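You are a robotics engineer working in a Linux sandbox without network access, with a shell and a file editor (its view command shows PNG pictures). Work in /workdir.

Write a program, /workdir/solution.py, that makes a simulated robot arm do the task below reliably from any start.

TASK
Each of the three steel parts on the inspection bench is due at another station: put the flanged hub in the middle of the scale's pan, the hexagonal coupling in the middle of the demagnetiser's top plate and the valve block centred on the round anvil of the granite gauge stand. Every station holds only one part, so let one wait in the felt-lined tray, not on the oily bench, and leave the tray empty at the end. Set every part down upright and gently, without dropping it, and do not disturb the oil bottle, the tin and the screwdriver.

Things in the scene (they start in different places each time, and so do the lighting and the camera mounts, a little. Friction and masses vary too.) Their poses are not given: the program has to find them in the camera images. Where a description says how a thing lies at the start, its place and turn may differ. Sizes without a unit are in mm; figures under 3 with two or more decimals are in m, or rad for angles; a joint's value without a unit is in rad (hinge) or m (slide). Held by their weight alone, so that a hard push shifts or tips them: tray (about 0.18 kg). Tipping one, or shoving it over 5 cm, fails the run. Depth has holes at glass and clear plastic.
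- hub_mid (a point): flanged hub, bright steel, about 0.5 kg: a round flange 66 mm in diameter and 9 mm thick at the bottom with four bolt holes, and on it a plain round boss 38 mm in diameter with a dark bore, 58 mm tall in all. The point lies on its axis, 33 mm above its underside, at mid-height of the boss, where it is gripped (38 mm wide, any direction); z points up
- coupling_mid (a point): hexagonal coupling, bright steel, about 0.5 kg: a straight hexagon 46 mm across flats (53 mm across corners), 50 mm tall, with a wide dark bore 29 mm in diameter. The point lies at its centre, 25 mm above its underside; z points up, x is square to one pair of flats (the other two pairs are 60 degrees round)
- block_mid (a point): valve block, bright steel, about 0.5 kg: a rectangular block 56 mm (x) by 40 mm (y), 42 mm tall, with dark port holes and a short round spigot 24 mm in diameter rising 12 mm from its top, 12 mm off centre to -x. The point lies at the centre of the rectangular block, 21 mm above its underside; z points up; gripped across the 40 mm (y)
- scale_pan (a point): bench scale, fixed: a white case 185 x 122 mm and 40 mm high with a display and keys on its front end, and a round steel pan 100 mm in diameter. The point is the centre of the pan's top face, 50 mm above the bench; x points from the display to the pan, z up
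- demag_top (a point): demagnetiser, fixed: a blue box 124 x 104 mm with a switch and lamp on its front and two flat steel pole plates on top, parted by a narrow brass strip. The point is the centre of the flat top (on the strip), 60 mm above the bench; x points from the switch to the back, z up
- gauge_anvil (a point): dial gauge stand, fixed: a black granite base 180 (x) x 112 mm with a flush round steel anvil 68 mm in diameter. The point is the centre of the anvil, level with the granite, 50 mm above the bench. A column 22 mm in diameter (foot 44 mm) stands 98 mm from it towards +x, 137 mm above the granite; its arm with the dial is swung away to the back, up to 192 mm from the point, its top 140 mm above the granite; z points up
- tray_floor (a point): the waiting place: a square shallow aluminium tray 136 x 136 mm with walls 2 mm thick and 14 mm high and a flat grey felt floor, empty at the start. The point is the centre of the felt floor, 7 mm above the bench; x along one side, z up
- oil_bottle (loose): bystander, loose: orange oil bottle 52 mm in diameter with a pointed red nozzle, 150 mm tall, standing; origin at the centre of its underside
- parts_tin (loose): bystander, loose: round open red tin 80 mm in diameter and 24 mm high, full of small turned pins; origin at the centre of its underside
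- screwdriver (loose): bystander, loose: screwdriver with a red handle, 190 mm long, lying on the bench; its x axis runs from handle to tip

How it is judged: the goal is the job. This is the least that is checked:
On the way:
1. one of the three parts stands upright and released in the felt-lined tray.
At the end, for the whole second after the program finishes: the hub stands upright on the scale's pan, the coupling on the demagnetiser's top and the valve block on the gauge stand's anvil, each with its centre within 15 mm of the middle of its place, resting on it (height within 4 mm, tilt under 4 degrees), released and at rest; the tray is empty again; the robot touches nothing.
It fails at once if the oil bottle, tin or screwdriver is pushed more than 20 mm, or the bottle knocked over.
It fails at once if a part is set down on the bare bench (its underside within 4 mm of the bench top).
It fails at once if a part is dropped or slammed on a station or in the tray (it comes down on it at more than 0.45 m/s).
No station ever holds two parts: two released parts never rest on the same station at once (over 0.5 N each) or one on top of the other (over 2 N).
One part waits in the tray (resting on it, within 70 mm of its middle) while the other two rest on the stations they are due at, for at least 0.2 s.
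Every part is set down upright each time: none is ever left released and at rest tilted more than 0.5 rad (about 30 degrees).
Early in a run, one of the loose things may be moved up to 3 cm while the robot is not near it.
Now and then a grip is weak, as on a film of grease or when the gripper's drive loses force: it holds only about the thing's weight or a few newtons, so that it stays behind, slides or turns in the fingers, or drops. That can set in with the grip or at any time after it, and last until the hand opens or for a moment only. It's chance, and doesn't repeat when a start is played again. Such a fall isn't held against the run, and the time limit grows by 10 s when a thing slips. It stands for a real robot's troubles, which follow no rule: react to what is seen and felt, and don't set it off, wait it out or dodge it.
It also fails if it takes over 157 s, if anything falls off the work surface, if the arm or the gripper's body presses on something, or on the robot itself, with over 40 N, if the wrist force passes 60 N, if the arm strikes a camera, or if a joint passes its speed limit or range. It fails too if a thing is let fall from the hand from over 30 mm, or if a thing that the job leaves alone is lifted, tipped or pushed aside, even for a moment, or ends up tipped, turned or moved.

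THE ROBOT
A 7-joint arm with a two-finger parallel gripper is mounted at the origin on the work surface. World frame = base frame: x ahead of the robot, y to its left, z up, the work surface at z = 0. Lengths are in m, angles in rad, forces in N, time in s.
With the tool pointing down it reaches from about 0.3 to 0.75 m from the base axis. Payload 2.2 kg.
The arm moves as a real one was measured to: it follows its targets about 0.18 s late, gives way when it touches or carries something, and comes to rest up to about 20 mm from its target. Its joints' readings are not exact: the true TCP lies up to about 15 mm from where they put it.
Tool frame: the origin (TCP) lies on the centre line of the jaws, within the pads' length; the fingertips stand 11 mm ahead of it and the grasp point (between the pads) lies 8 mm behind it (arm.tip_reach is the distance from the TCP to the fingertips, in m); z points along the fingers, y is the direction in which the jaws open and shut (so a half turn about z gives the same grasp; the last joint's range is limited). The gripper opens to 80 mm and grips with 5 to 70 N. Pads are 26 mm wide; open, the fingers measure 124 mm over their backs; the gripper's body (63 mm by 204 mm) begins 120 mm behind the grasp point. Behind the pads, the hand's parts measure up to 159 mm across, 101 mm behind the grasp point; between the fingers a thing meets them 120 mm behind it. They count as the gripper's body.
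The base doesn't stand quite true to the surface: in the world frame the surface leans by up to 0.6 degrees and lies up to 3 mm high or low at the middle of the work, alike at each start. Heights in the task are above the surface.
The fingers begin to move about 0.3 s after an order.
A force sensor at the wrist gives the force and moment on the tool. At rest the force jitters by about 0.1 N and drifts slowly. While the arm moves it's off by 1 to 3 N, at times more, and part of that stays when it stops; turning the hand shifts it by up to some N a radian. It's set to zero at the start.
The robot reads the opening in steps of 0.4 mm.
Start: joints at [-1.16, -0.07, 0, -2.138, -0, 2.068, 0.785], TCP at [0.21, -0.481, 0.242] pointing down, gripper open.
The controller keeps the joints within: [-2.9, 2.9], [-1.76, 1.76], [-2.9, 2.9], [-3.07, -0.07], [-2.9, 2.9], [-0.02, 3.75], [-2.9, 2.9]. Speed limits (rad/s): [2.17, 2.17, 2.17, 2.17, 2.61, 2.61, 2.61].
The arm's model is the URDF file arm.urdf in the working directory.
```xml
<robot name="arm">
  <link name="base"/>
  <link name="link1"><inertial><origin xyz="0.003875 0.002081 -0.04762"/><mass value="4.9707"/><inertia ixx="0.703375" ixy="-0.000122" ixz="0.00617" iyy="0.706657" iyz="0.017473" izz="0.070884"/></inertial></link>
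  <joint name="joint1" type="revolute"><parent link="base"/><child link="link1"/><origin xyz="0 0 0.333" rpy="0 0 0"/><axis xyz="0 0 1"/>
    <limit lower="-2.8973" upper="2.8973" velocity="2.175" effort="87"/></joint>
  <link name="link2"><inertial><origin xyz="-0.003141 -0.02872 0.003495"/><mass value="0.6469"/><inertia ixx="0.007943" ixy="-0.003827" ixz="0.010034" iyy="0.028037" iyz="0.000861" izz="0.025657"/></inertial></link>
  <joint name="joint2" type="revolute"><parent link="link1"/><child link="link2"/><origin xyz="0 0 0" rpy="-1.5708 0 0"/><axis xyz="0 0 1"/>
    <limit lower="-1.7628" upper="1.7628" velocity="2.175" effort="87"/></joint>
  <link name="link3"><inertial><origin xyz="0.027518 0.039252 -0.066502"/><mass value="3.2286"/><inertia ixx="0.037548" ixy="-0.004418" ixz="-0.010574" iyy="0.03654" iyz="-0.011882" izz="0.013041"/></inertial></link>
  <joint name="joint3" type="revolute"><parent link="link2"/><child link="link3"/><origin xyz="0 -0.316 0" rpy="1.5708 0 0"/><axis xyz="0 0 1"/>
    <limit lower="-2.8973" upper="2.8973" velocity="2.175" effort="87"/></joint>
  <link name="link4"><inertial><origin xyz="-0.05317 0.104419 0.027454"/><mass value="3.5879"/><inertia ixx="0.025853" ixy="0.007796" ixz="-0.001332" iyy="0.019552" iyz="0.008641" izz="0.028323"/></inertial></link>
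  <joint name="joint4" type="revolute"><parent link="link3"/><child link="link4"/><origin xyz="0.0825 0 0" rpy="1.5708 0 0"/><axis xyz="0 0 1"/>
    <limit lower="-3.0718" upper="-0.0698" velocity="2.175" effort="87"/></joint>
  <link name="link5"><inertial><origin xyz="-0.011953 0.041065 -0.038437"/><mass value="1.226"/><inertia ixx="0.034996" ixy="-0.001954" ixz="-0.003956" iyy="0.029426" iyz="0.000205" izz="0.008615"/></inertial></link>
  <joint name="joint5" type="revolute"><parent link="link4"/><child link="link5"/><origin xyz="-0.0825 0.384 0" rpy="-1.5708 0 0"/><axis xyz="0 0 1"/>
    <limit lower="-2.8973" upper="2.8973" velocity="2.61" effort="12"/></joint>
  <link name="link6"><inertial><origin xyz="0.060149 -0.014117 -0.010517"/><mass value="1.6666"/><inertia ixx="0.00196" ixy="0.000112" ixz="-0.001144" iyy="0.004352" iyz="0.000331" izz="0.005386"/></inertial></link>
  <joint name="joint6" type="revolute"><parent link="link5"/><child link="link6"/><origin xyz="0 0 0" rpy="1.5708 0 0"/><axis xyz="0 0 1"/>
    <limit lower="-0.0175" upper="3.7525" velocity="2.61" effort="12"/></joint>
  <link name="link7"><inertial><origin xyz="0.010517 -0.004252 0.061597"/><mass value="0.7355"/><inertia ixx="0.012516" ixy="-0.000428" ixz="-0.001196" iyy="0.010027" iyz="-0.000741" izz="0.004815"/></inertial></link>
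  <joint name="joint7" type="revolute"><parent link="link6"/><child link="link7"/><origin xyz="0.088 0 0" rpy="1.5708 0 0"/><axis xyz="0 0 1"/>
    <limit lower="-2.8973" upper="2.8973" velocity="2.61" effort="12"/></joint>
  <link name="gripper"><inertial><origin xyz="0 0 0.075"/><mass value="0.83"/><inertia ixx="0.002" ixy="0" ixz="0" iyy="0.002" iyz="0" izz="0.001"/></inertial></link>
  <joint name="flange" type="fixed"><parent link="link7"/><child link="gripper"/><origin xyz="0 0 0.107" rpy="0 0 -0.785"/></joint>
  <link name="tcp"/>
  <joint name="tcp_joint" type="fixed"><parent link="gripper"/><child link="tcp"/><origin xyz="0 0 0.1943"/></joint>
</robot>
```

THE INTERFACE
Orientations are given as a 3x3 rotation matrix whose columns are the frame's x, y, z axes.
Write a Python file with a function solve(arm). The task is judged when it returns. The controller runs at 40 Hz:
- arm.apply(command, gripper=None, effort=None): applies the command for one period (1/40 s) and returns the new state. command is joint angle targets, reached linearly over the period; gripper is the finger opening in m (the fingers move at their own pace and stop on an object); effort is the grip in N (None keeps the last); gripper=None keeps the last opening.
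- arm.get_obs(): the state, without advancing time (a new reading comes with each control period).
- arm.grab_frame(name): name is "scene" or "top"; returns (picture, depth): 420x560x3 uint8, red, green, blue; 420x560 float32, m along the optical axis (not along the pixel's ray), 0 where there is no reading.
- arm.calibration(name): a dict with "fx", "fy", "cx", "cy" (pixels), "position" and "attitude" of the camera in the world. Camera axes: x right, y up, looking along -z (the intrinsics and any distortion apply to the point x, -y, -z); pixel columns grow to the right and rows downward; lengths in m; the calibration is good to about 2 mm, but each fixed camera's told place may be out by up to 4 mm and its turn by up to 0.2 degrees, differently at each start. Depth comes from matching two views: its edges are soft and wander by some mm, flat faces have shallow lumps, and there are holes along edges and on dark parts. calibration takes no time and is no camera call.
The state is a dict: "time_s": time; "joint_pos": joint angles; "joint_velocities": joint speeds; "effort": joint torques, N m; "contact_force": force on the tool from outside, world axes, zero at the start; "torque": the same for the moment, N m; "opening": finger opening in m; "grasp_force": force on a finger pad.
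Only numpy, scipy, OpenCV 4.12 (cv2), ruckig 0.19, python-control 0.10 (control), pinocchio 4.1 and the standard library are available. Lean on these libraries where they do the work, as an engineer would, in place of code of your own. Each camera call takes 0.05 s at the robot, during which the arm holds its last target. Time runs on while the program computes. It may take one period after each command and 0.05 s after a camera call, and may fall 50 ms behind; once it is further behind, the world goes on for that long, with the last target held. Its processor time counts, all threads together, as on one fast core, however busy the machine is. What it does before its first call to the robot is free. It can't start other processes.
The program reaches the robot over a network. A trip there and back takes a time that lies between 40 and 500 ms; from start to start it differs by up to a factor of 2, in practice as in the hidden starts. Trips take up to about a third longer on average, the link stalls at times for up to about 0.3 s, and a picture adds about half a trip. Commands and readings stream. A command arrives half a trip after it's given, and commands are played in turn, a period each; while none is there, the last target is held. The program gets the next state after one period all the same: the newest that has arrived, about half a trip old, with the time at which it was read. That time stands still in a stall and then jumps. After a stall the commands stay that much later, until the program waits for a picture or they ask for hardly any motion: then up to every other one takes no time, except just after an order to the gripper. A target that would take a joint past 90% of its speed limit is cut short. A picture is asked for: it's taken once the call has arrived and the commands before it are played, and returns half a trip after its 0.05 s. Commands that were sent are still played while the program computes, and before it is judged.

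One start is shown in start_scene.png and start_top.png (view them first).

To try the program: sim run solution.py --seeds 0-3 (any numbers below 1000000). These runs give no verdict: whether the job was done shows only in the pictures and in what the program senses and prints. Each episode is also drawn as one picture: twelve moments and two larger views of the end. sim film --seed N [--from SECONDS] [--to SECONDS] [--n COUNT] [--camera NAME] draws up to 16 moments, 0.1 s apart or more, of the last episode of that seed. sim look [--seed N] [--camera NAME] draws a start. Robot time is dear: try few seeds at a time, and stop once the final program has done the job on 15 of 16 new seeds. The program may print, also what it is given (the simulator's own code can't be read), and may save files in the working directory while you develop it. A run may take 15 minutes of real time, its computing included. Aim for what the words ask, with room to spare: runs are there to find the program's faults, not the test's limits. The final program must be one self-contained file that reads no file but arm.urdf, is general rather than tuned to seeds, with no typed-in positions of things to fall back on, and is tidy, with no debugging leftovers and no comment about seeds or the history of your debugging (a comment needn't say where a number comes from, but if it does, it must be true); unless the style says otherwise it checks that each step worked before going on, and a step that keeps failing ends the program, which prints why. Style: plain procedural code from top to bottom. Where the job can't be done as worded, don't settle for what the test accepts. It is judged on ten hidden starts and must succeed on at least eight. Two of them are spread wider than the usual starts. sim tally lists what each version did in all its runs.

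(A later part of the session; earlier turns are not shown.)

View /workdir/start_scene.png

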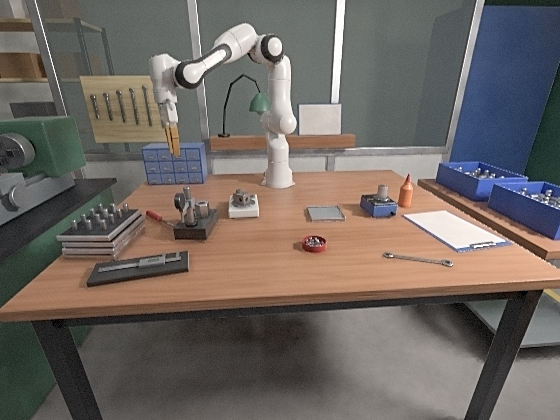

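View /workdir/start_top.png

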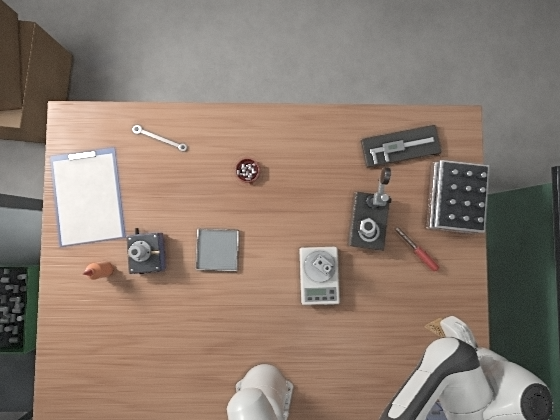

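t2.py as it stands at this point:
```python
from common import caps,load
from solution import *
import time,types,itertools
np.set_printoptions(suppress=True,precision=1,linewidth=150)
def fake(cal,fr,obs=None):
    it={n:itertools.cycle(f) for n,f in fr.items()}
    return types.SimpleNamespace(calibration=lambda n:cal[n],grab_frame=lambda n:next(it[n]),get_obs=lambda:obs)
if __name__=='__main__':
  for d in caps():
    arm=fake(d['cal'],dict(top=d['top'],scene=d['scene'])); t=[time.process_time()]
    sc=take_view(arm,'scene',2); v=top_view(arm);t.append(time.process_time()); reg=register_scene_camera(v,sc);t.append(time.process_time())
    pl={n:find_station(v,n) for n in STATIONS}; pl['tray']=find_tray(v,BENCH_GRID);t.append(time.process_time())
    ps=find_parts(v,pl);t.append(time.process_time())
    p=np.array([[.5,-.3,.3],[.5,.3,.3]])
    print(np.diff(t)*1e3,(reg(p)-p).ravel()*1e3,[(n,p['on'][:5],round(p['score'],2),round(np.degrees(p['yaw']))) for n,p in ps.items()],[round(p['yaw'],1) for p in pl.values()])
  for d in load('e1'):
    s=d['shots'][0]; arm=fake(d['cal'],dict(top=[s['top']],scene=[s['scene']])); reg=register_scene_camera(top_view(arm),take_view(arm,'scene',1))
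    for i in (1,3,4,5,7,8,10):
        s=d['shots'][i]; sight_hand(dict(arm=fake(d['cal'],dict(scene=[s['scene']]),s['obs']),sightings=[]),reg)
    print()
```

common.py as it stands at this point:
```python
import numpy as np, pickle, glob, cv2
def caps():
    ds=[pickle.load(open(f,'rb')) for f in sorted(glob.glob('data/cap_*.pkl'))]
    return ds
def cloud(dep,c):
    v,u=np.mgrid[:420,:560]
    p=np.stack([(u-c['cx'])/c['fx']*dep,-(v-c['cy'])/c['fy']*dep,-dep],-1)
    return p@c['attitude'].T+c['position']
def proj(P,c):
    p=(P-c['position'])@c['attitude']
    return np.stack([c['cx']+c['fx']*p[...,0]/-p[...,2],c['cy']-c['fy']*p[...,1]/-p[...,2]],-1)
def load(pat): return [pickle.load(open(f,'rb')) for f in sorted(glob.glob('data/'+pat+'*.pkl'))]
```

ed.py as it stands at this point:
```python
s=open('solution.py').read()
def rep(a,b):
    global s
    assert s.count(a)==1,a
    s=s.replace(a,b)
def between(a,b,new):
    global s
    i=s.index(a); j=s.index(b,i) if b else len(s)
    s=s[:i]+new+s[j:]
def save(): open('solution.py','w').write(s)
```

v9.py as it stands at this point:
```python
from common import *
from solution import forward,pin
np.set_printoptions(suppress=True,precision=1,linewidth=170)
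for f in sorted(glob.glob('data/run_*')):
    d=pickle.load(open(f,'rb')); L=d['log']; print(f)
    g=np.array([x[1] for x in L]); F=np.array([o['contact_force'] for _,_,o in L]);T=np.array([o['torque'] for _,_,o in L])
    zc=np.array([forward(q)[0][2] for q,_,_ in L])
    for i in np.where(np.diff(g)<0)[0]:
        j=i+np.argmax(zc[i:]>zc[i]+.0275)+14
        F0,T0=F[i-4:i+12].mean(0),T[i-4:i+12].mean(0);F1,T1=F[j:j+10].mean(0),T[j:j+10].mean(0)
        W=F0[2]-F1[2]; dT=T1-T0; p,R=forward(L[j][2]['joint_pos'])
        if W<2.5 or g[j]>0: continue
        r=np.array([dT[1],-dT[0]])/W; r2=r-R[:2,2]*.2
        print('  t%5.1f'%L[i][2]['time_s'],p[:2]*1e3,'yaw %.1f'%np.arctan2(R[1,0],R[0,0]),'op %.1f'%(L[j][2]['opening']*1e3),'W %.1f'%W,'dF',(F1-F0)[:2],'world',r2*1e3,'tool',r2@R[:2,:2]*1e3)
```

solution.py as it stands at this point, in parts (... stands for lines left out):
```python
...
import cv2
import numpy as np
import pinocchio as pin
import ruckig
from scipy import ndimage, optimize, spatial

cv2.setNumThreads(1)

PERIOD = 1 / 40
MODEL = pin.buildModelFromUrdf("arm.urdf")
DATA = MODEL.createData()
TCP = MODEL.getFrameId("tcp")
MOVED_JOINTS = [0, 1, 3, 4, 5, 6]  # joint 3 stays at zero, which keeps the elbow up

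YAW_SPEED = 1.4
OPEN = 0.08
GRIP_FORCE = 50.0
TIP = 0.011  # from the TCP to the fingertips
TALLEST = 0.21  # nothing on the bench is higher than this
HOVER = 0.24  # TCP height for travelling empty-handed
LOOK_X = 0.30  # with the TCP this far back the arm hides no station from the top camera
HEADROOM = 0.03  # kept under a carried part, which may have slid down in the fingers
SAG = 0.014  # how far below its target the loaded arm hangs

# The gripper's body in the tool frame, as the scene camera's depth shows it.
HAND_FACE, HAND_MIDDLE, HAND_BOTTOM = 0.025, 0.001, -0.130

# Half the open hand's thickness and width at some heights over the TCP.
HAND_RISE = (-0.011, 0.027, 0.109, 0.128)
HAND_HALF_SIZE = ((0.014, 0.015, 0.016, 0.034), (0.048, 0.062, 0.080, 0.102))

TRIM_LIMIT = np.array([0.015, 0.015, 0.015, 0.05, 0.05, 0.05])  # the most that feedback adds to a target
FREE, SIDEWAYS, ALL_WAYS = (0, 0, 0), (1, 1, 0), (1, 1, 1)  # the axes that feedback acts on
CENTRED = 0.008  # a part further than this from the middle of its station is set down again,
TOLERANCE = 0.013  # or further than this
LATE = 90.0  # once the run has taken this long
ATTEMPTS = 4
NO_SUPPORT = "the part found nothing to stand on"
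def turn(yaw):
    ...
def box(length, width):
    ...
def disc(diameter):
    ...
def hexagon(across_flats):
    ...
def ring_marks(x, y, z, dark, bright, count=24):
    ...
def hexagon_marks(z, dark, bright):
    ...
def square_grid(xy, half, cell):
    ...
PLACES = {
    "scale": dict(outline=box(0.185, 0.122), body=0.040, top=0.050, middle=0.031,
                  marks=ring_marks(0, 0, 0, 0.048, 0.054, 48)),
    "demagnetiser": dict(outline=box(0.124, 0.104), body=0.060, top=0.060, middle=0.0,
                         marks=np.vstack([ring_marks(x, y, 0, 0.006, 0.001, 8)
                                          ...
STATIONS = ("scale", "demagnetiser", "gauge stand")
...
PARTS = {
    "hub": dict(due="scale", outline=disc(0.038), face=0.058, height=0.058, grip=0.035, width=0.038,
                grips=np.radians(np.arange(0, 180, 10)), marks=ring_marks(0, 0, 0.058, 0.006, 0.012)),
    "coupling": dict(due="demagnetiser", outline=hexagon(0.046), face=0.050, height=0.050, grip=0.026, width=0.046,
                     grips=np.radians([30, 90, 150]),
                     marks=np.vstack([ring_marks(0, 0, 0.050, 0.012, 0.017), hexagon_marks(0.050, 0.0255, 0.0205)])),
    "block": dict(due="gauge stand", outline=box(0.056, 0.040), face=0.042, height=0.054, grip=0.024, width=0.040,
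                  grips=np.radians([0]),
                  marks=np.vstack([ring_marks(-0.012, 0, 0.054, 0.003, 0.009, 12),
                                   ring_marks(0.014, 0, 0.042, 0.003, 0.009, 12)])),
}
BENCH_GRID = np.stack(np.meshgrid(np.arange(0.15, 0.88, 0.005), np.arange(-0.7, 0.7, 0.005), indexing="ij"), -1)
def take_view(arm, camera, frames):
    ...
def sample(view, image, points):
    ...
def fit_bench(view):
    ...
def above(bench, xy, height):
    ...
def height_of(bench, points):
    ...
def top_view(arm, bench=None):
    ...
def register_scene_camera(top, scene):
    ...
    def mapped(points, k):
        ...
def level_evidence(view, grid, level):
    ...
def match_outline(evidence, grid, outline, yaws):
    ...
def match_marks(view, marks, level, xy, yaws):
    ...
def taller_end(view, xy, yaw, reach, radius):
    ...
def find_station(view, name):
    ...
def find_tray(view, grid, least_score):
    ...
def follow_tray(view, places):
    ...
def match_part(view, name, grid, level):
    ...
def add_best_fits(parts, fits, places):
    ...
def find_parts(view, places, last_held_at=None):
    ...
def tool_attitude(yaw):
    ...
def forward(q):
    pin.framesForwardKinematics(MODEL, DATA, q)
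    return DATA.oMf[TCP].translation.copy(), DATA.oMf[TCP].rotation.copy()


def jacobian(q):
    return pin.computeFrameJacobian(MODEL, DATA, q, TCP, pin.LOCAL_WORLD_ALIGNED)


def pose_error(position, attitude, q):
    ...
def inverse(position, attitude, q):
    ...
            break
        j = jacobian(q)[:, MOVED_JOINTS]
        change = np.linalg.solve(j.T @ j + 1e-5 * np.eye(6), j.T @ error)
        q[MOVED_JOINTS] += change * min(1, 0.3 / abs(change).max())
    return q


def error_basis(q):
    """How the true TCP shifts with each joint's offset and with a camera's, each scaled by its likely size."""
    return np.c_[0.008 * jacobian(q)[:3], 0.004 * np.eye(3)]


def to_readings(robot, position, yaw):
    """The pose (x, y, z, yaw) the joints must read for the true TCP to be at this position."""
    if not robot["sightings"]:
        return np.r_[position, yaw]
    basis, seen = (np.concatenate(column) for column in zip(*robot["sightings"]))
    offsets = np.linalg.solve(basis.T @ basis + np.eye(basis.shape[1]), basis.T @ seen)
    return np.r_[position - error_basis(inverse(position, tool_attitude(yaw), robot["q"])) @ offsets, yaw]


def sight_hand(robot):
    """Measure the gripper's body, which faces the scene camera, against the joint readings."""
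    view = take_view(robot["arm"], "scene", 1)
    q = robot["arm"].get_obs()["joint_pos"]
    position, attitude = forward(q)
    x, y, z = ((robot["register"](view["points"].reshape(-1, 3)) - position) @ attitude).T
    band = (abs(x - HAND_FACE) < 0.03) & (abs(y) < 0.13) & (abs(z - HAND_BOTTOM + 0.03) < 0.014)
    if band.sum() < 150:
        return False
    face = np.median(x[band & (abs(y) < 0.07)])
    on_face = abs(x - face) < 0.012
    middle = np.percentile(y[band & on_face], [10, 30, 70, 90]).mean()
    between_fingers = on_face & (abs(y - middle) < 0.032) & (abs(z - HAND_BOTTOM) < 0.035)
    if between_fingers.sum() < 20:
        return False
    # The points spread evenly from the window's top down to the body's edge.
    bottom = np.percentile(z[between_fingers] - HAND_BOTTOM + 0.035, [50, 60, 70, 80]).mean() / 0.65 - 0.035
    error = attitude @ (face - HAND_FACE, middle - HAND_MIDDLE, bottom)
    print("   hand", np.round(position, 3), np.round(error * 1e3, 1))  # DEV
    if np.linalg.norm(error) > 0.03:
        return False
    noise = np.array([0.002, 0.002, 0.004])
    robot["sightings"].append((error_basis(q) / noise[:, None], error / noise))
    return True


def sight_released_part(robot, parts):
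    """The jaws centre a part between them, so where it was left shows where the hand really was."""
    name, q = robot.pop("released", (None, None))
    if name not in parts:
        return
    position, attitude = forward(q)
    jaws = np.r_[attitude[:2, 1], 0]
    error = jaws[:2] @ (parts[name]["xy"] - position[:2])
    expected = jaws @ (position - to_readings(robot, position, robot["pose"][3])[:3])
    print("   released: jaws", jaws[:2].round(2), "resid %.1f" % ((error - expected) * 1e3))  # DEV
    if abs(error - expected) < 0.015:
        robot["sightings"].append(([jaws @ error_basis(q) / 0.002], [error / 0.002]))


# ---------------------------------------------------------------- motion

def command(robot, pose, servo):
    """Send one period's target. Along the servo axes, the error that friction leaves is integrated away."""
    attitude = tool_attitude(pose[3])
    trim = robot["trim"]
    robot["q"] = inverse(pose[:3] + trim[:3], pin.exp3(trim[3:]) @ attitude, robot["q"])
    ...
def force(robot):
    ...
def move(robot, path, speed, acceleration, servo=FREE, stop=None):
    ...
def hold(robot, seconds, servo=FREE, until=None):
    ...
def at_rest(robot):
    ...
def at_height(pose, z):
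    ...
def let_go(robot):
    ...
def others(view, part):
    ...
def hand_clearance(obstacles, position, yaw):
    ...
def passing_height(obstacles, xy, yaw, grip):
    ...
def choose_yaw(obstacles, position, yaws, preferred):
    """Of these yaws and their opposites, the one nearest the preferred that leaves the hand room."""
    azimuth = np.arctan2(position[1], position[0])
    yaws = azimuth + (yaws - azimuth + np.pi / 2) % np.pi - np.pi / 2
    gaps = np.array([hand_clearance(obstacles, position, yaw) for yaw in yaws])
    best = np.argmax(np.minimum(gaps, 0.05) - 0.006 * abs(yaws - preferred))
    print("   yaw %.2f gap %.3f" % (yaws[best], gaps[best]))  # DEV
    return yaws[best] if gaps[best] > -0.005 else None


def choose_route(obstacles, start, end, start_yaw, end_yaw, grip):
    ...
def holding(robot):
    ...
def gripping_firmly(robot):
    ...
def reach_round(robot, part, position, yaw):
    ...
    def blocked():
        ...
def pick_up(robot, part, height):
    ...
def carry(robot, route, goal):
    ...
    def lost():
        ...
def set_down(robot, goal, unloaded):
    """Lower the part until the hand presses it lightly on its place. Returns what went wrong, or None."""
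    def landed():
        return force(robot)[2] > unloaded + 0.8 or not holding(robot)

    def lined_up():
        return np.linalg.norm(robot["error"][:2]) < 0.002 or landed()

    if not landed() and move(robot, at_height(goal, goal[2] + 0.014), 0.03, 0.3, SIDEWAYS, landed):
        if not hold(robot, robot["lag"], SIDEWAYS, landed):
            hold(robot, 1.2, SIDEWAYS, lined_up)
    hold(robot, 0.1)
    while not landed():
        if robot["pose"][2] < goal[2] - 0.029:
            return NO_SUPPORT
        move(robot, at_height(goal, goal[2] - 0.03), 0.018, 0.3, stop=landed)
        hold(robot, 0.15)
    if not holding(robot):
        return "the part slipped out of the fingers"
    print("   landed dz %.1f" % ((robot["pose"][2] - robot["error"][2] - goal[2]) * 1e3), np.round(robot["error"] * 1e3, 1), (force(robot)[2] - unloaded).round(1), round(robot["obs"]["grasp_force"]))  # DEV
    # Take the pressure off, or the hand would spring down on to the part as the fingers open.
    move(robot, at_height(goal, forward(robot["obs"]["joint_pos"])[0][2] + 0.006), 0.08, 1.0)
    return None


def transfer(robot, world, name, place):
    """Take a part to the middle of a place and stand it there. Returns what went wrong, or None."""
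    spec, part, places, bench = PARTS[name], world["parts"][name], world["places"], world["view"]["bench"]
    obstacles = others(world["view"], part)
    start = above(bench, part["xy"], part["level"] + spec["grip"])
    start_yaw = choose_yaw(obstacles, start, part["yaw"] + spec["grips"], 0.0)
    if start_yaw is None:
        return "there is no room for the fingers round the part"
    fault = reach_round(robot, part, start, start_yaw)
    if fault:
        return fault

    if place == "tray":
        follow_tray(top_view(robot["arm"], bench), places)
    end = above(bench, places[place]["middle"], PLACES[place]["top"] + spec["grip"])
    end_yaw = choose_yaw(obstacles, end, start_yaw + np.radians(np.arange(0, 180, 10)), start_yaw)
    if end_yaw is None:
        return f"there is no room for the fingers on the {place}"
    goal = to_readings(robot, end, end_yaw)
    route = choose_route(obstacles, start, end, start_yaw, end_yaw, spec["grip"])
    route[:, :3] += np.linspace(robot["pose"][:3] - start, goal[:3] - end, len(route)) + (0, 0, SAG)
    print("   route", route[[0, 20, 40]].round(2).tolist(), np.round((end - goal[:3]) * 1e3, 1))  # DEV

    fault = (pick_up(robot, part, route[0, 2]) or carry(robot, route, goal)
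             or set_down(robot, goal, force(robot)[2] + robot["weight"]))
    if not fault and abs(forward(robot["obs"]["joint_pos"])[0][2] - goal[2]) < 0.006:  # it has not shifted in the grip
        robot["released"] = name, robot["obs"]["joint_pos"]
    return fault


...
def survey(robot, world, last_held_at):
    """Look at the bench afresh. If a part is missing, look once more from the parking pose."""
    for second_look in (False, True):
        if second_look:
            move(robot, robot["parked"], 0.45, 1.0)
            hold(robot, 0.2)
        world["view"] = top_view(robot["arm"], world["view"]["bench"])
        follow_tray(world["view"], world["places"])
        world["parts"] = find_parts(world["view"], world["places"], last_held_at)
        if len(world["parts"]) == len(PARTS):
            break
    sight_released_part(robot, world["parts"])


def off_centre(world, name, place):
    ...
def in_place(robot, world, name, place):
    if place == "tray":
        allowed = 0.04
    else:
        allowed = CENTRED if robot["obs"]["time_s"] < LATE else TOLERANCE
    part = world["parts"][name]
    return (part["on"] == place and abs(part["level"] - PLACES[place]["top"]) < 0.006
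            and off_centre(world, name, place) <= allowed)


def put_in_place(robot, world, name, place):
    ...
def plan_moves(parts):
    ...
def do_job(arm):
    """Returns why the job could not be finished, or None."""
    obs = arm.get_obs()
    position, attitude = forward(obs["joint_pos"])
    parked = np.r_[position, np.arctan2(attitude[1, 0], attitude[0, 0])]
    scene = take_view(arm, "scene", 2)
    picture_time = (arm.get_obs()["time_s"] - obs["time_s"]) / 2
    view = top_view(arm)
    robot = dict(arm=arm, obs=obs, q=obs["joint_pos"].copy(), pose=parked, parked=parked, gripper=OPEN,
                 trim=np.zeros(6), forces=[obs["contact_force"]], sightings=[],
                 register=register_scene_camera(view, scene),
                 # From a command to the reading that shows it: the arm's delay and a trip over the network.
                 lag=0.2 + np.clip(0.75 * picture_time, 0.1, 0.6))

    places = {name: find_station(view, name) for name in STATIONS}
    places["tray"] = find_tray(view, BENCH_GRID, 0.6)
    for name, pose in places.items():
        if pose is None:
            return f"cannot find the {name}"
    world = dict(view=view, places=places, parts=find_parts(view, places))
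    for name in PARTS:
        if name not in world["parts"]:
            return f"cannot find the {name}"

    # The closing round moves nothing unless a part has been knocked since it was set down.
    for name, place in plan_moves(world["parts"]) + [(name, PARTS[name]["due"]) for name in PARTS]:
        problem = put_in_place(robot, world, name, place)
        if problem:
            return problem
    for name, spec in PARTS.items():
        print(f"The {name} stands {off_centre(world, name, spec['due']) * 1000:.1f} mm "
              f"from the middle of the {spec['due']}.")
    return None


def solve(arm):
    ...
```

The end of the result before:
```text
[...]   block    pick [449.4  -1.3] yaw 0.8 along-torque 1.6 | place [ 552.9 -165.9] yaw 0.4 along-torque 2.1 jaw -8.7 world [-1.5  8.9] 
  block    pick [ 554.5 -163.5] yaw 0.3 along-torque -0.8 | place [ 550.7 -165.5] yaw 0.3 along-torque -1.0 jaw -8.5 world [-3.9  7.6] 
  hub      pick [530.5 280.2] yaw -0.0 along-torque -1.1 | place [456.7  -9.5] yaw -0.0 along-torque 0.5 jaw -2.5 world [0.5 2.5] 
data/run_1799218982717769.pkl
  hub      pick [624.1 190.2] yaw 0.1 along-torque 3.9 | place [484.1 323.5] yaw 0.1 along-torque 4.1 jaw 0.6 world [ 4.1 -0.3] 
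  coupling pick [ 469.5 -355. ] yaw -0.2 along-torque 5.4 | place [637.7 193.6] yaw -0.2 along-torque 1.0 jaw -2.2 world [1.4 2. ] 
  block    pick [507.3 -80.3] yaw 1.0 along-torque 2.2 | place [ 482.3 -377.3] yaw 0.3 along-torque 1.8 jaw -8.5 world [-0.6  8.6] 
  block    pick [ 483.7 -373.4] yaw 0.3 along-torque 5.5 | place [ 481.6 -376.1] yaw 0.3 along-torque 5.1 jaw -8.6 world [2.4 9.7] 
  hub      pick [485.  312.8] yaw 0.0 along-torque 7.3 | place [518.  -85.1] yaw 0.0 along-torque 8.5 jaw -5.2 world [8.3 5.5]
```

```bash
cd /workdir; cat > fit.py <<'E'
from t2 import *
import pickle,os
out=pickle.load(open('ds.pkl','rb')); runs=list(out)
SC=pickle.load(open('sc.pkl','rb')) if os.path.exists('sc.pkl') else {}
for f in runs:
    if f in SC: continue
    d=pickle.load(open(f,'rb')); S=d['shots']; arm=fake(d['cal'],{n:[s[1] for s in S if s[0]==n][:2] for n in('top','scene')})
    v=top_view(arm); reg=register_scene_camera(v,take_view(arm,'scene',2)); l=[]
    for n,fr,o,i in S:
        if n=='scene' and i:
            P=take_view(fake(d['cal'],dict(scene=[fr])),'scene',1)['points'].reshape(-1,3); p,R=forward(o['joint_pos']); P=P[np.linalg.norm(P-p-[0,0,.18],axis=1)<.25]
            l.append((o['joint_pos'],P,reg(P)))
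    SC[f]=l
pickle.dump(SC,open('sc.pkl','wb'))
def sight(q,P,F=.022,B=-.13):
    p,R=forward(q); x,y,z=((P-p)@R).T
    band=(abs(x-F)<.03)&(abs(y)<.13)&(abs(z-B+.03)<.014); face=np.median(x[band&(abs(y)<.07)]); on=abs(x-face)<.012
    mid=np.percentile(y[band&on],[10,30,70,90]).mean(); bf=on&(abs(y-mid)<.032)&(abs(z-B)<.035)
    return np.array([face,mid,np.percentile(z[bf]-B+.035,[50,60,70,80]).mean()/.65-.035+B])
def res(k,detail=False):
    dq=np.r_[k[:6],0]; C=k[6:].reshape(-1,3); r=[]
    for f,c in zip(runs,C):
        cam=lambda xy: xy+c[:2]+c[2]*np.array([-xy[1],xy[0]-.5])
        for e in out[f]['ev']:
            p0,R0=forward(e['q0']+dq);p1,R1=forward(e['q1']+dq); Rr=forward(e['q0'])[1]
            w=(R0[:2,2]-Rr[:2,2])*.2@R0[:2,:2]
            a0=(cam(e['xy0'])-p0[:2])@R0[:2,0]; a1=(cam(e['xy1'])-p1[:2])@R1[:2,:2]
            ok=not e['drag']
            r.append([(e['a'][0]-w[0]-a0)/2.5e-3,(e['a'][1]-w[1])/2.5e-3,(a1[0]-a0)/1.5e-3*ok,a1[1]/1.5e-3*ok])
    if detail: return np.array(r)
    return np.r_[np.ravel(r),k[:6]/.015,(C/[.0035,.0035,.002]).ravel()]
if __name__=='__main__':
    s=optimize.least_squares(res,np.zeros(6+3*len(runs)),loss='soft_l1',f_scale=1.5,x_scale=.003); k=s.x; dq=np.r_[k[:6],0]
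    print('dq',k[:6]*1e3,'sd',np.sqrt(np.diag(np.linalg.inv(s.jac.T@s.jac)))[:6]*1e3); r=res(k,True)*[2.5,2.5,1.5,1.5]; print('rms',np.sqrt((r**2).mean(0)),'mad',np.median(abs(r),0)*1.48,'mean',r.mean(0))
    for xy in([.45,-.4],[.42,0],[.6,0],[.45,.4],[.33,-.15]):
        q=inverse(np.r_[xy,.08],tool_attitude(0),np.array([0,0,0,-2.,0,2,.8])); print(xy,-pose_error(*forward(q),q+dq)*1e3)
    A=[];B=[]
    for f,c in zip(runs,k[6:].reshape(-1,3)):
        m=np.array([sight(q+dq,P) for q,_,P in SC[f]]);m0=np.array([sight(q+dq,P) for q,P,_ in SC[f]]); A.append(np.r_[-c[0],c[1],m.mean(0),m0.mean(0)])
        print(f[-12:],'top cam',c*1e3,'sight',m.mean(0)*1e3,m.std(0)*1e3,'unregistered',m0.mean(0)*1e3)
    A=np.array(A)*1e3; print('cam sd',A[:,:2].std(0),'sight - cam mean',(A[:,2:4]-A[:,:2]).mean(0),'sd',(A[:,2:4]-A[:,:2]).std(0),'z',A[:,4].mean(),A[:,4].std(),'unreg sd',A[:,5:].std(0))
    pickle.dump(k,open('k.pkl','wb'))
E
OPENBLAS_NUM_THREADS=1 python fit.py
```

```text
dq [-13.5  15.   14.6  11.6  28.6 -29.9] sd [6.6 7.6 6.8 2.7 3.9 8.1]
rms [2.2 3.2 0.9 0.9] mad [2.1 2.3 0.7 0.6] mean [-0.5 -0.4 -0.3 -0. ]
[0.45, -0.4] [ -1.2   8.9  -6.6  41.1   8.  -20.1]
[0.42, 0] [ -6.1   3.   -4.5  14.9  33.3 -22.5]
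[0.6, 0] [ -6.8   5.8  -6.6  25.3  33.3 -20.1]
[0.45, 0.4] [ -9.   -0.1  -6.6  -3.1  41.8 -20.1]
[0.33, -0.15] [ -4.7   4.4  -3.7  24.8  25.2 -23.2]
09407205.pkl top cam [-2.5 -6.3 -1.2] sight [  10.5   -5.1 -131.4] [1.  1.6 2. ] unregistered [  13.3   -1.8 -126. ]
09513878.pkl top cam [-2.3 -1.5  0. ] sight [  22.1   -3.  -130.8] [0.8 4.8 1.2] unregistered [  22.3   -1.8 -138.3]
09620527.pkl top cam [ 1.3 -0.7  0.8] sight [  20.7    2.3 -131.4] [2.2 3.3 2.2] unregistered [  19.     0.2 -134.6]
09622846.pkl top cam [-0.2  1.2 -0.8] sight [  20.2    1.3 -131.1] [1.9 3.1 2.8] unregistered [  19.6   -1.7 -129.4]
09625328.pkl top cam [-0.1 -0.3  0.1] sight [  16.3   -0.8 -129.3] [1.  2.4 1.6] unregistered [  21.9   -0.3 -131.7]
09629934.pkl top cam [-2.8 -0.6 -0.3] sight [  21.    -1.4 -136.5] [0.9 2.6 1.6] unregistered [  16.9   -2.7 -130.8]
26825584.pkl top cam [-0.1  1.3 -1.6] sight [  18.4    0.7 -130.9] [0.8 1.5 2.5] unregistered [  15.9   -4.5 -131.7]
26978984.pkl top cam [1.5 0.1 1.8] sight [  19.8    0.8 -131.5] [2.2 3.2 2.6] unregistered [  18.4   -0.6 -135.2]
27069667.pkl top cam [-0.9  1.  -0.4] sight [  19.4   -1.1 -135.4] [1.  2.9 2.5] unregistered [  18.5   -3.2 -126.5]
27230284.pkl top cam [-2.3  0.2 -0.7] sight [  20.     4.1 -131.9] [1.2 2.3 2.9] unregistered [  16.7    0.2 -131. ]
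82377778.pkl top cam [-7.4 -0.6  0.6] sight [  20.9   -0.6 -128.1] [1.4 3.3 1.7] unregistered [  15.    -1.3 -129.5]
82395977.pkl top cam [-2.7 -2.5  1.7] sight [  16.4   -3.1 -132.9] [0.4 2.  1.1] unregistered [  18.6   -3.3 -125.2]
82483043.pkl top cam [ 1.2  0.5 -0.5] sight [  14.3   -2.7 -136.7] [0.7 1.5 2.2] unregistered [  14.1    1.  -130.4]
82717769.pkl top cam [-4.3  0.3  2.1] sight [  19.2   -2.1 -134.2] [0.8 2.4 1.7] unregistered [  15.5   -4.4 -127.5]
cam sd [2.4 1.9] sight - cam mean [17.  -0.2] sd [3.5 1.9] z -132.29068224436796 2.460423275963927 unreg sd [2.6 1.7 3.6]
```

```bash
cd /workdir; cat > v10.py <<'E'
from common import *
from solution import forward
import matplotlib; matplotlib.use('Agg'); import matplotlib.pyplot as plt
f,a=plt.subplots(4,5,figsize=(20,13))
for k,fn in enumerate(sorted(glob.glob('data/run_*'))[-4:]):
    L=pickle.load(open(fn,'rb'))['log']; g=np.array([x[1] for x in L])
    for j,i in enumerate(np.where(np.diff(g)>0)[0][:5]):
        S=L[i-220:i+30]; pm=np.array([forward(o['joint_pos'])[0] for _,_,o in S]); pc=np.array([forward(q)[0] for q,_,o in S])
        r=pm[220]*[1,1,0];r/=np.linalg.norm(r);B=np.array([r,[-r[1],r[0],0],[0,0,1]]).T
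        for c,col in enumerate('rgb'): a[k,j].plot(((pm-pm[220])@B)[:,c]*1e3,col);a[k,j].plot(((pc-pm[220])@B)[:,c]*1e3,col+'--')
        a[k,j].plot([o['contact_force'][2] for _,_,o in S],'k',lw=.5);a[k,j].set_ylim(-20,50);a[k,j].grid()
plt.tight_layout();plt.savefig('b.png',dpi=90)
E
python v10.py
```

View /workdir/b.png

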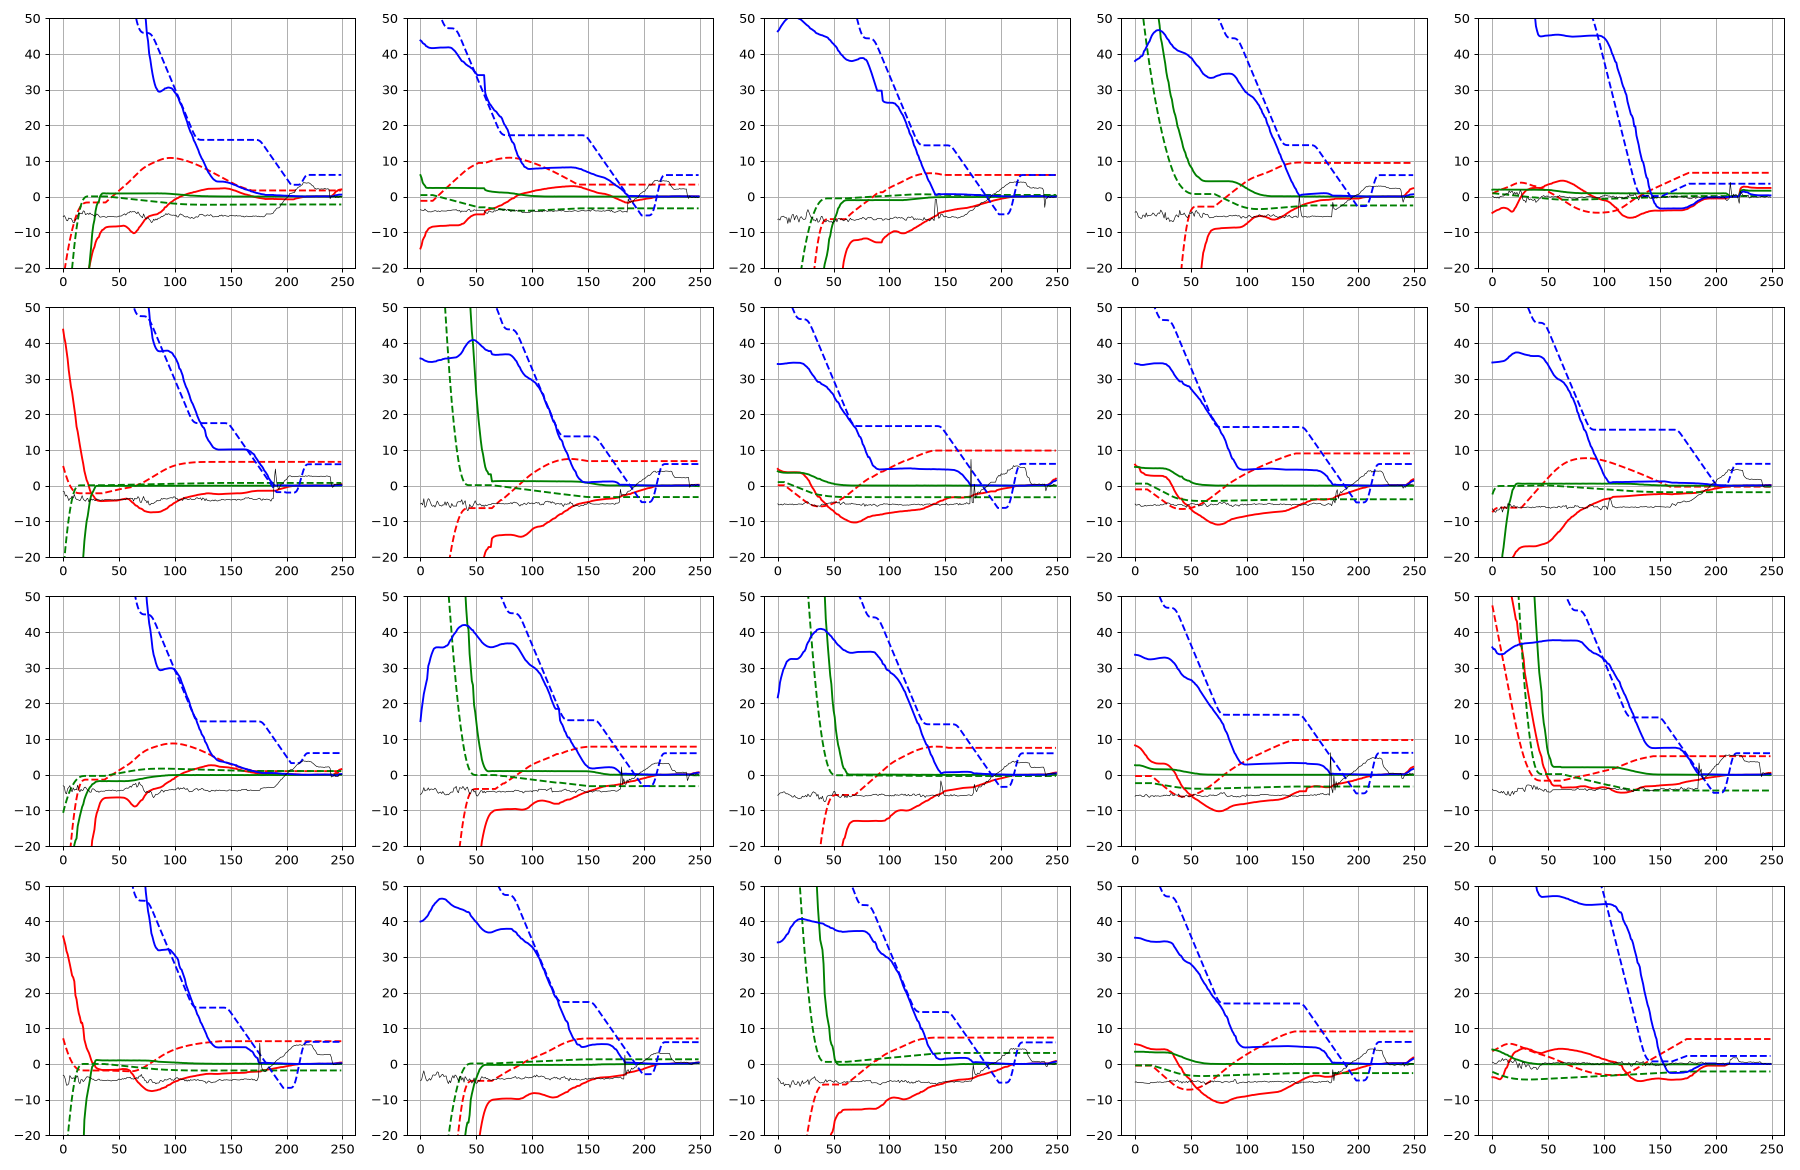

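```bash
cd /workdir; cp solution.py old1.py; sed -i 's/from solution import/from old1 import/' t2.py v9.py; python - <<'E'
from ed import *
rep('''keeps the elbow up
''','''keeps the elbow up
# True minus read joint angles, fitted to where this arm gripped and left parts and to its wrist torques.
JOINT_OFFSETS = np.array([-0.0135, 0.015, 0.0146, 0.0116, 0.0286, -0.030, 0.0])
''')
rep("0.025, 0.001, -0.130","0.018, 0.0, -0.132")
rep("framesForwardKinematics(MODEL, DATA, q)","framesForwardKinematics(MODEL, DATA, q + JOINT_OFFSETS)")
rep("computeFrameJacobian(MODEL, DATA, q, TCP","computeFrameJacobian(MODEL, DATA, q + JOINT_OFFSETS, TCP")
between("def error_basis","def sight_hand",'''# ---------------------------------------------------------------- hand-eye correction

def error_basis(q, rise=0.0, scene_camera=0.0):
    """How the point this far up the hand seems to shift with each unknown error, scaled by its likely size:
    what is left of the joint offsets, the top camera's place and the scene camera's registration."""
    j = jacobian(q)
    at_point = j[:3] + np.cross(j[3:].T, (0, 0, rise)).T
    return np.c_[0.003 * at_point, 0.004 * np.eye(3), 0.003 * scene_camera * np.eye(3)]


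def add_sighting(robot, basis, seen, noise):
    robot["sightings"].append((basis / np.reshape(noise, (-1, 1)), seen / noise))


def estimate_errors(robot):
    basis, seen = (np.concatenate(column) for column in zip(*robot["sightings"]))
    return np.linalg.solve(basis.T @ basis + np.eye(basis.shape[1]), basis.T @ seen)


def corrected(robot, position, yaw):
    """The pose (x, y, z, yaw) to command for the TCP to be where the top camera sees this position."""
    q = inverse(position, tool_attitude(yaw), robot["q"])
    return np.r_[position - error_basis(q) @ estimate_errors(robot), yaw]


''')
between("    noise = np.array([0.002","# ---------------------------------------------------------------- motion",'''    add_sighting(robot, error_basis(q, 0.03 - HAND_BOTTOM, 1.0), error, np.array([0.002, 0.003, 0.004]))
    return True


def sight_moved_part(robot, parts):
    """The jaws centre a part between them and keep its place along the pads, so where it was found
    and where it was left show where the hand really was."""
    name, found_at, gripped_q, released_q = robot.pop("moved", (None,) * 4)
    if name not in parts:
        return
    (start, start_attitude), (end, end_attitude) = forward(gripped_q), forward(released_q)
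    start_pads, end_axes = start_attitude[:2, 0], end_attitude[:2, :2].T
    basis = end_axes @ error_basis(released_q)[:2]
    seen = end_axes @ (parts[name]["xy"] - end[:2])
    basis[0] -= start_pads @ error_basis(gripped_q)[:2]
    seen[0] -= start_pads @ (found_at - start[:2])
    print("   moved: resid", np.round((seen - basis @ estimate_errors(robot)) * 1e3, 1), end=" ")  # DEV
    if np.linalg.norm(seen - basis @ estimate_errors(robot)) < 0.02:
        add_sighting(robot, basis, seen, np.full(2, 0.0012))
    print("e", np.round(error_basis(released_q) @ estimate_errors(robot) * 1e3, 1))  # DEV


''')
import ed; ed.s=ed.s.replace("to_readings(","corrected(").replace("sight_released_part","sight_moved_part")
rep('''    hold(robot, 0.1)
    while not landed():
        if robot["pose"][2] < goal[2] - 0.029:
            return NO_SUPPORT
        move(robot, at_height(goal, goal[2] - 0.03), 0.018, 0.3, stop=landed)
''','''    hold(robot, 0.1)
    # The trim that the load called for is backed out as the load comes off.
    lowest = goal - np.r_[robot["trim"][:2], 0.03, 0]
    while not landed():
        if robot["pose"][2] < lowest[2] + 0.001:
            return NO_SUPPORT
        move(robot, lowest, 0.018, 0.3, stop=landed)
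''')
rep("goal[2] + 0.014), 0.03","goal[2] + SAG + 0.002), 0.03")
rep('move(robot, at_height(goal, forward(robot["obs"]["joint_pos"])[0][2] + 0.006)','move(robot, at_height(robot["pose"], forward(robot["obs"]["joint_pos"])[0][2] + 0.006)')
rep('''np.round(robot["error"] * 1e3, 1), (force(robot)[2] - unloaded)''','''np.round((goal[:2] - forward(robot["obs"]["joint_pos"])[0][:2]) * 1e3, 1), (force(robot)[2] - unloaded)''')
rep('''        robot["released"] = name, robot["obs"]["joint_pos"]''','''        robot["moved"] = name, part["xy"], gripped_q, robot["obs"]["joint_pos"]''')
rep('''    if place == "tray":
        follow_tray(top_view(robot["arm"], bench), places)
''','''    gripped_q = robot["obs"]["joint_pos"]
    end_yaw = start_yaw
    if place == "tray":
        follow_tray(top_view(robot["arm"], bench), places)
        end_yaw += np.pi / 2  # a quarter turn lets the part reveal the hand's error in both directions
''')
rep("start_yaw + np.radians(np.arange(0, 180, 10)), start_yaw)","end_yaw + np.radians(np.arange(0, 180, 10)), end_yaw)")
rep("0.006 * abs(yaws - preferred)","0.006 * abs(np.sin(yaws - preferred))")
rep('''                 trim=np.zeros(6), forces''','''                 trim=-pose_error(position, tool_attitude(parked[3]), obs["joint_pos"]),
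                 forces''')
save()
E
cat solution.py wrap.py > dev.py; time sim run dev.py --seeds 1,9,13,14 | grep -v 'route\|grip err\|weight'
```

```text
seed 1: ran (130.12 s, 1.52 s of it while the program computed)
  peaks (forces smoothed over 0.04 s; joint_speed as a share of its limit): {'wrist_N': 6.62, 'joint_speed': 0.68}
  printed:
    data/run_1799219759437451.pkl
       yaw 0.02 gap 1.000
       hand [0.583 0.14  0.233] [-5.6 10.3  2.6]
       yaw 1.59 gap 0.113
       landed dz -2.6 [0.5 0.5] 2.9 50
       moved: resid [-1.7  0.9] e [-3.2  4.7  1.2]
    25 s: hub to the tray: set down
       [('block', 'scale', 1.63, 0.05, [2.0, -5.0]), ('hub', 'tray', 1.52, 0.007, [0.5, 1.0]), ('coupling', 'gauge', 1.45, 0.05, [-8.5, 5.5])]
       yaw 0.14 gap 0.062
       hand [ 0.577 -0.103  0.233] [-6.4  4.9 -0.5]
       yaw 0.14 gap 1.000
       landed dz -3.7 [-3.7 -1. ] 2.9 50
       moved: resid [-0.5 -2.9] e [-2.   6.4  0.6]
    46 s: coupling to the demagnetiser: set down
       [('block', 'scale', 1.63, 0.05, [2.0, -5.0]), ('coupling', 'demag', 1.59, 0.06, [7.0, 4.5]), ('hub', 'tray', 1.47, 0.007, [0.5, 1.0])]
       yaw 0.09 gap 1.000
       hand [0.6   0.143 0.232] [-5.9  9.6  1.4]
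       yaw 0.09 gap 1.000
       landed dz -2.8 [-2.2 -0.6] 2.2 49
       moved: resid [-0.4 -0.7] e [-1.8  6.7  0.7]
    65 s: coupling to the demagnetiser: set down
       [('block', 'scale', 1.64, 0.05, [2.0, -5.0]), ('coupling', 'demag', 1.53, 0.06, [3.5, 1.5]), ('hub', 'tray', 1.47, 0.007, [0.5, 1.5])]
       yaw -0.09 gap 1.000
       hand [ 0.382 -0.255  0.233] [-6.   3.5 -3.8]
       yaw -0.09 gap 0.052
       landed dz -1.7 [-4.7  0.2] 3.2 50
       moved: resid [ 0.3 -0.5] e [-0.9  6.7  0. ]
    86 s: block to the gauge stand: set down
       [('block', 'gauge', 1.53, 0.05, [8.0, 0.0]), ('coupling', 'demag', 1.52, 0.06, [3.5, 1.5]), ('hub', 'tray', 1.51, 0.007, [0.5, 1.0])]
       yaw -0.05 gap 0.049
       hand [ 0.595 -0.107  0.232] [-5.9  2.5 -0.9]
       yaw -0.05 gap 0.057
       landed dz -2.6 [-2.3  0.4] 2.2 50
       moved: resid [-1.1 -0.4] e [-0.9  6.8 -0.1]
    105 s: block to the gauge stand: set down
       [('coupling', 'demag', 1.57, 0.06, [3.5, 1.5]), ('block', 'gauge', 1.55, 0.05, [3.0, 0.0]), ('hub', 'tray', 1.55, 0.007, [0.5, 1.0])]
       yaw 0.07 gap 0.071
       hand [0.434 0.398 0.232] [-6.2  7.3  0.5]
       yaw 0.07 gap 1.000
       landed dz 0.4 [-0.3  0.8] 3.2 50
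       moved: resid [-1.2 -1. ] e [-1.3  6.6 -0.2]
    128 s: hub to the scale: set down
       [('hub', 'scale', 1.58, 0.05, [-0.5, 0.0]), ('coupling', 'demag', 1.54, 0.06, [3.5, 1.5]), ('block', 'gauge', 1.52, 0.05, [3.0, 0.0])]
    The hub stands 0.5 mm from the middle of the scale.
    The coupling stands 3.8 mm from the middle of the demagnetiser.
    The block stands 3.0 mm from the middle of the gauge stand.
    Done.
seed 9: ran (90.48 s, 1.07 s of it while the program computed)
  peaks (forces smoothed over 0.04 s; joint_speed as a share of its limit): {'wrist_N': 6.95, 'joint_speed': 0.62}
  printed:
    data/run_1799219759458187.pkl
       yaw -0.02 gap 1.000
       hand [ 0.479 -0.16   0.235] [ 2.4  0.2 -6.2]
       yaw 1.55 gap 0.109
       landed dz -2.6 [0.9 0.1] 2.9 50
       moved: resid [-3.6  5.2] e [ 5.4  0.7 -1.9]
    24 s: hub to the tray: set down
       [('coupling', 'gauge', 1.62, 0.05, [-9.5, -16.0]), ('block', 'scale', 1.61, 0.05, [4.0, -0.5]), ('hub', 'tray', 1.51, 0.007, [4.5, 3.5])]
       yaw 0.40 gap 0.059
       hand [0.499 0.389 0.233] [ 8.2  6.8 -6.8]
       yaw 0.40 gap 1.000
       landed dz -2.9 [ 0.3 -0.2] 2.9 50
       moved: resid [ 0.8 -1.1] e [ 5.3  1.3 -3.1]
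    46 s: coupling to the demagnetiser: set down
       [('block', 'scale', 1.57, 0.05, [4.0, -0.5]), ('coupling', 'demag', 1.57, 0.06, [0.5, 1.5]), ('hub', 'tray', 1.48, 0.007, [4.0, 0.0])]
       yaw 0.73 gap 0.041
       hand [ 0.517 -0.426  0.234] [ 2.5 -1.3 -2.7]
       yaw 0.21 gap 0.052
       landed dz -2.9 [-2.  -2.8] 3.1 49
       moved: resid [ 0.4 -2. ] e [ 6.8  2.9 -2.3]
    68 s: block to the gauge stand: set down
       [('block', 'gauge', 1.63, 0.05, [2.5, 5.0]), ('coupling', 'demag', 1.58, 0.06, [0.0, 1.5]), ('hub', 'tray', 1.51, 0.007, [4.5, -0.5])]
       yaw 0.05 gap 0.060
       hand [0.553 0.012 0.233] [ 3.7  3.3 -3.8]
       yaw 0.05 gap 0.057
       landed dz -1.1 [-1.8  1.6] 2.9 50
       moved: resid [1.2 1.9] e [ 4.2  0.  -2.1]
    88 s: hub to the scale: set down
       [('block', 'gauge', 1.65, 0.05, [2.5, 5.0]), ('coupling', 'demag', 1.6, 0.06, [0.0, 1.5]), ('hub', 'scale', 1.54, 0.05, [3.0, -3.5])]
    The hub stands 4.6 mm from the middle of the scale.
    The coupling stands 1.5 mm from the middle of the demagnetiser.
    The block stands 5.6 mm from the middle of the gauge stand.
    Done.
seed 13: ran (89.42 s, 1.16 s of it while the program computed)
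  peaks (forces smoothed over 0.04 s; joint_speed as a share of its limit): {'wrist_N': 7.86, 'joint_speed': 0.67}
  printed:
    data/run_1799219759440447.pkl
       yaw 0.07 gap 0.073
       hand [0.589 0.009 0.233] [0.1 2.1 1.7]
       yaw 1.64 gap 0.068
       landed dz -2.7 [0.8 0.4] 3.0 50
       moved: resid [-2.8  2.6] e [2.4 0.8 1.1]
    24 s: hub to the tray: set down
       [('block', 'scale', 1.63, 0.05, [1.0, -6.5]), ('coupling', 'gauge', 1.58, 0.05, [18.5, 14.0]), ('hub', 'tray', 1.52, 0.007, [2.0, 6.5])]
       yaw -0.33 gap 0.037
       hand [0.669 0.165 0.233] [2.3 5.6 2.2]
       yaw -0.33 gap 1.000
       landed dz -3.4 [-1. -0.] 3.2 50
       moved: resid [-1.4 -1.2] e [2.7 1.7 1. ]
    44 s: coupling to the demagnetiser: set down
       [('block', 'scale', 1.62, 0.05, [1.0, -6.5]), ('hub', 'tray', 1.52, 0.007, [2.0, 6.5]), ('coupling', 'demag', 1.51, 0.06, [1.5, 1.5])]
       yaw -0.07 gap 1.000
       hand [ 0.485 -0.299  0.232] [-0.8  3.5 -0.7]
       yaw -0.07 gap 0.055
       landed dz -2.2 [-3.8 -1.6] 2.9 50
       moved: resid [-0.5 -0.8] e [2.9 1.9 0.7]
    66 s: block to the gauge stand: set down
       [('block', 'gauge', 1.6, 0.05, [4.0, 2.5]), ('hub', 'tray', 1.54, 0.007, [2.0, 6.5]), ('coupling', 'demag', 1.5, 0.06, [1.5, 1.5])]
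       yaw 0.07 gap 0.065
       hand [0.509 0.272 0.232] [ 1.9  4.  -0.1]
       yaw 0.07 gap 1.000
       landed dz -1.6 [-2.6  2. ] 3.2 50
       moved: resid [0.5 2.4] e [2.8 0.7 0.9]
    87 s: hub to the scale: set down
       [('block', 'gauge', 1.58, 0.05, [4.0, 2.5]), ('hub', 'scale', 1.57, 0.05, [3.5, -4.5]), ('coupling', 'demag', 1.52, 0.06, [1.0, 1.5])]
    The hub stands 5.7 mm from the middle of the scale.
    The coupling stands 1.8 mm from the middle of the demagnetiser.
    The block stands 4.7 mm from the middle of the gauge stand.
    Done.
seed 14: ran (92.41 s, 1.03 s of it while the program computed)
  peaks (forces smoothed over 0.04 s; joint_speed as a share of its limit): {'wrist_N': 6.29, 'joint_speed': 0.68}
  printed:
    data/run_1799219759460140.pkl
       yaw -0.05 gap 1.000
       hand [0.632 0.194 0.233] [-3.8  5.3  5. ]
       yaw 1.52 gap 0.054
       landed dz -0.8 [-1.8 -1.6] 2.0 50
       moved: resid [-2.7 -1. ] e [-3.2  0.4  1.9]
    25 s: hub to the tray: set down
       [('hub', 'tray', 1.66, 0.007, [-19.0, 10.0]), ('coupling', 'gauge', 1.53, 0.05, [4.5, -23.0]), ('block', 'scale', 1.5, 0.05, [-7.0, 6.0])]
       yaw -0.03 gap 0.054
       hand [ 0.428 -0.401  0.233] [-1.1 -0.9  5.1]
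       yaw -0.03 gap 1.000
       landed dz -0.9 [-3.3 -1.8] 2.7 50
       moved: resid [-1.4 -2.5] e [-1.5  2.4  2.7]
    47 s: coupling to the demagnetiser: set down
       [('hub', 'tray', 1.64, 0.007, [-19.0, 10.0]), ('coupling', 'demag', 1.54, 0.06, [3.5, 4.5]), ('block', 'scale', 1.48, 0.05, [-7.5, 6.0])]
       yaw 0.37 gap 1.000
       hand [ 0.586 -0.023  0.232] [-4.9  1.2  5.1]
       yaw 0.19 gap 0.052
       landed dz -2.5 [-1.3  1.4] 2.7 50
       moved: resid [-0.7 -2.7] e [0.5 2.7 2.4]
    68 s: block to the gauge stand: set down
       [('coupling', 'demag', 1.59, 0.06, [3.5, 4.5]), ('block', 'gauge', 1.58, 0.05, [1.0, 1.0]), ('hub', 'tray', 1.57, 0.007, [-19.0, 14.0])]
       yaw 0.02 gap 0.093
       hand [0.533 0.448 0.233] [-6.7  0.5  2.3]
       yaw 0.02 gap 1.000
       landed dz -2.7 [-3.4  0.6] 2.0 50
       moved: resid [-2.  -0.1] e [-1.5  2.8  2.1]
    90 s: hub to the scale: set down
       [('block', 'gauge', 1.59, 0.05, [1.0, 1.0]), ('coupling', 'demag', 1.53, 0.06, [3.5, 4.5]), ('hub', 'scale', 1.37, 0.05, [3.5, -0.5])]
    The hub stands 3.5 mm from the middle of the scale.
    The coupling stands 5.7 mm from the middle of the demagnetiser.
    The block stands 1.4 mm from the middle of the gauge stand.
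    Done.
seed 1 drawn, picture: /workdir/pics/film_32_1.png
seed 9 drawn, picture: /workdir/pics/film_32_9.png
seed 13 drawn, picture: /workdir/pics/film_32_13.png
seed 14 drawn, picture: /workdir/pics/film_32_14.png
4 run

real	7m19.843s
user	0m0.089s
sys	0m0.032s
```

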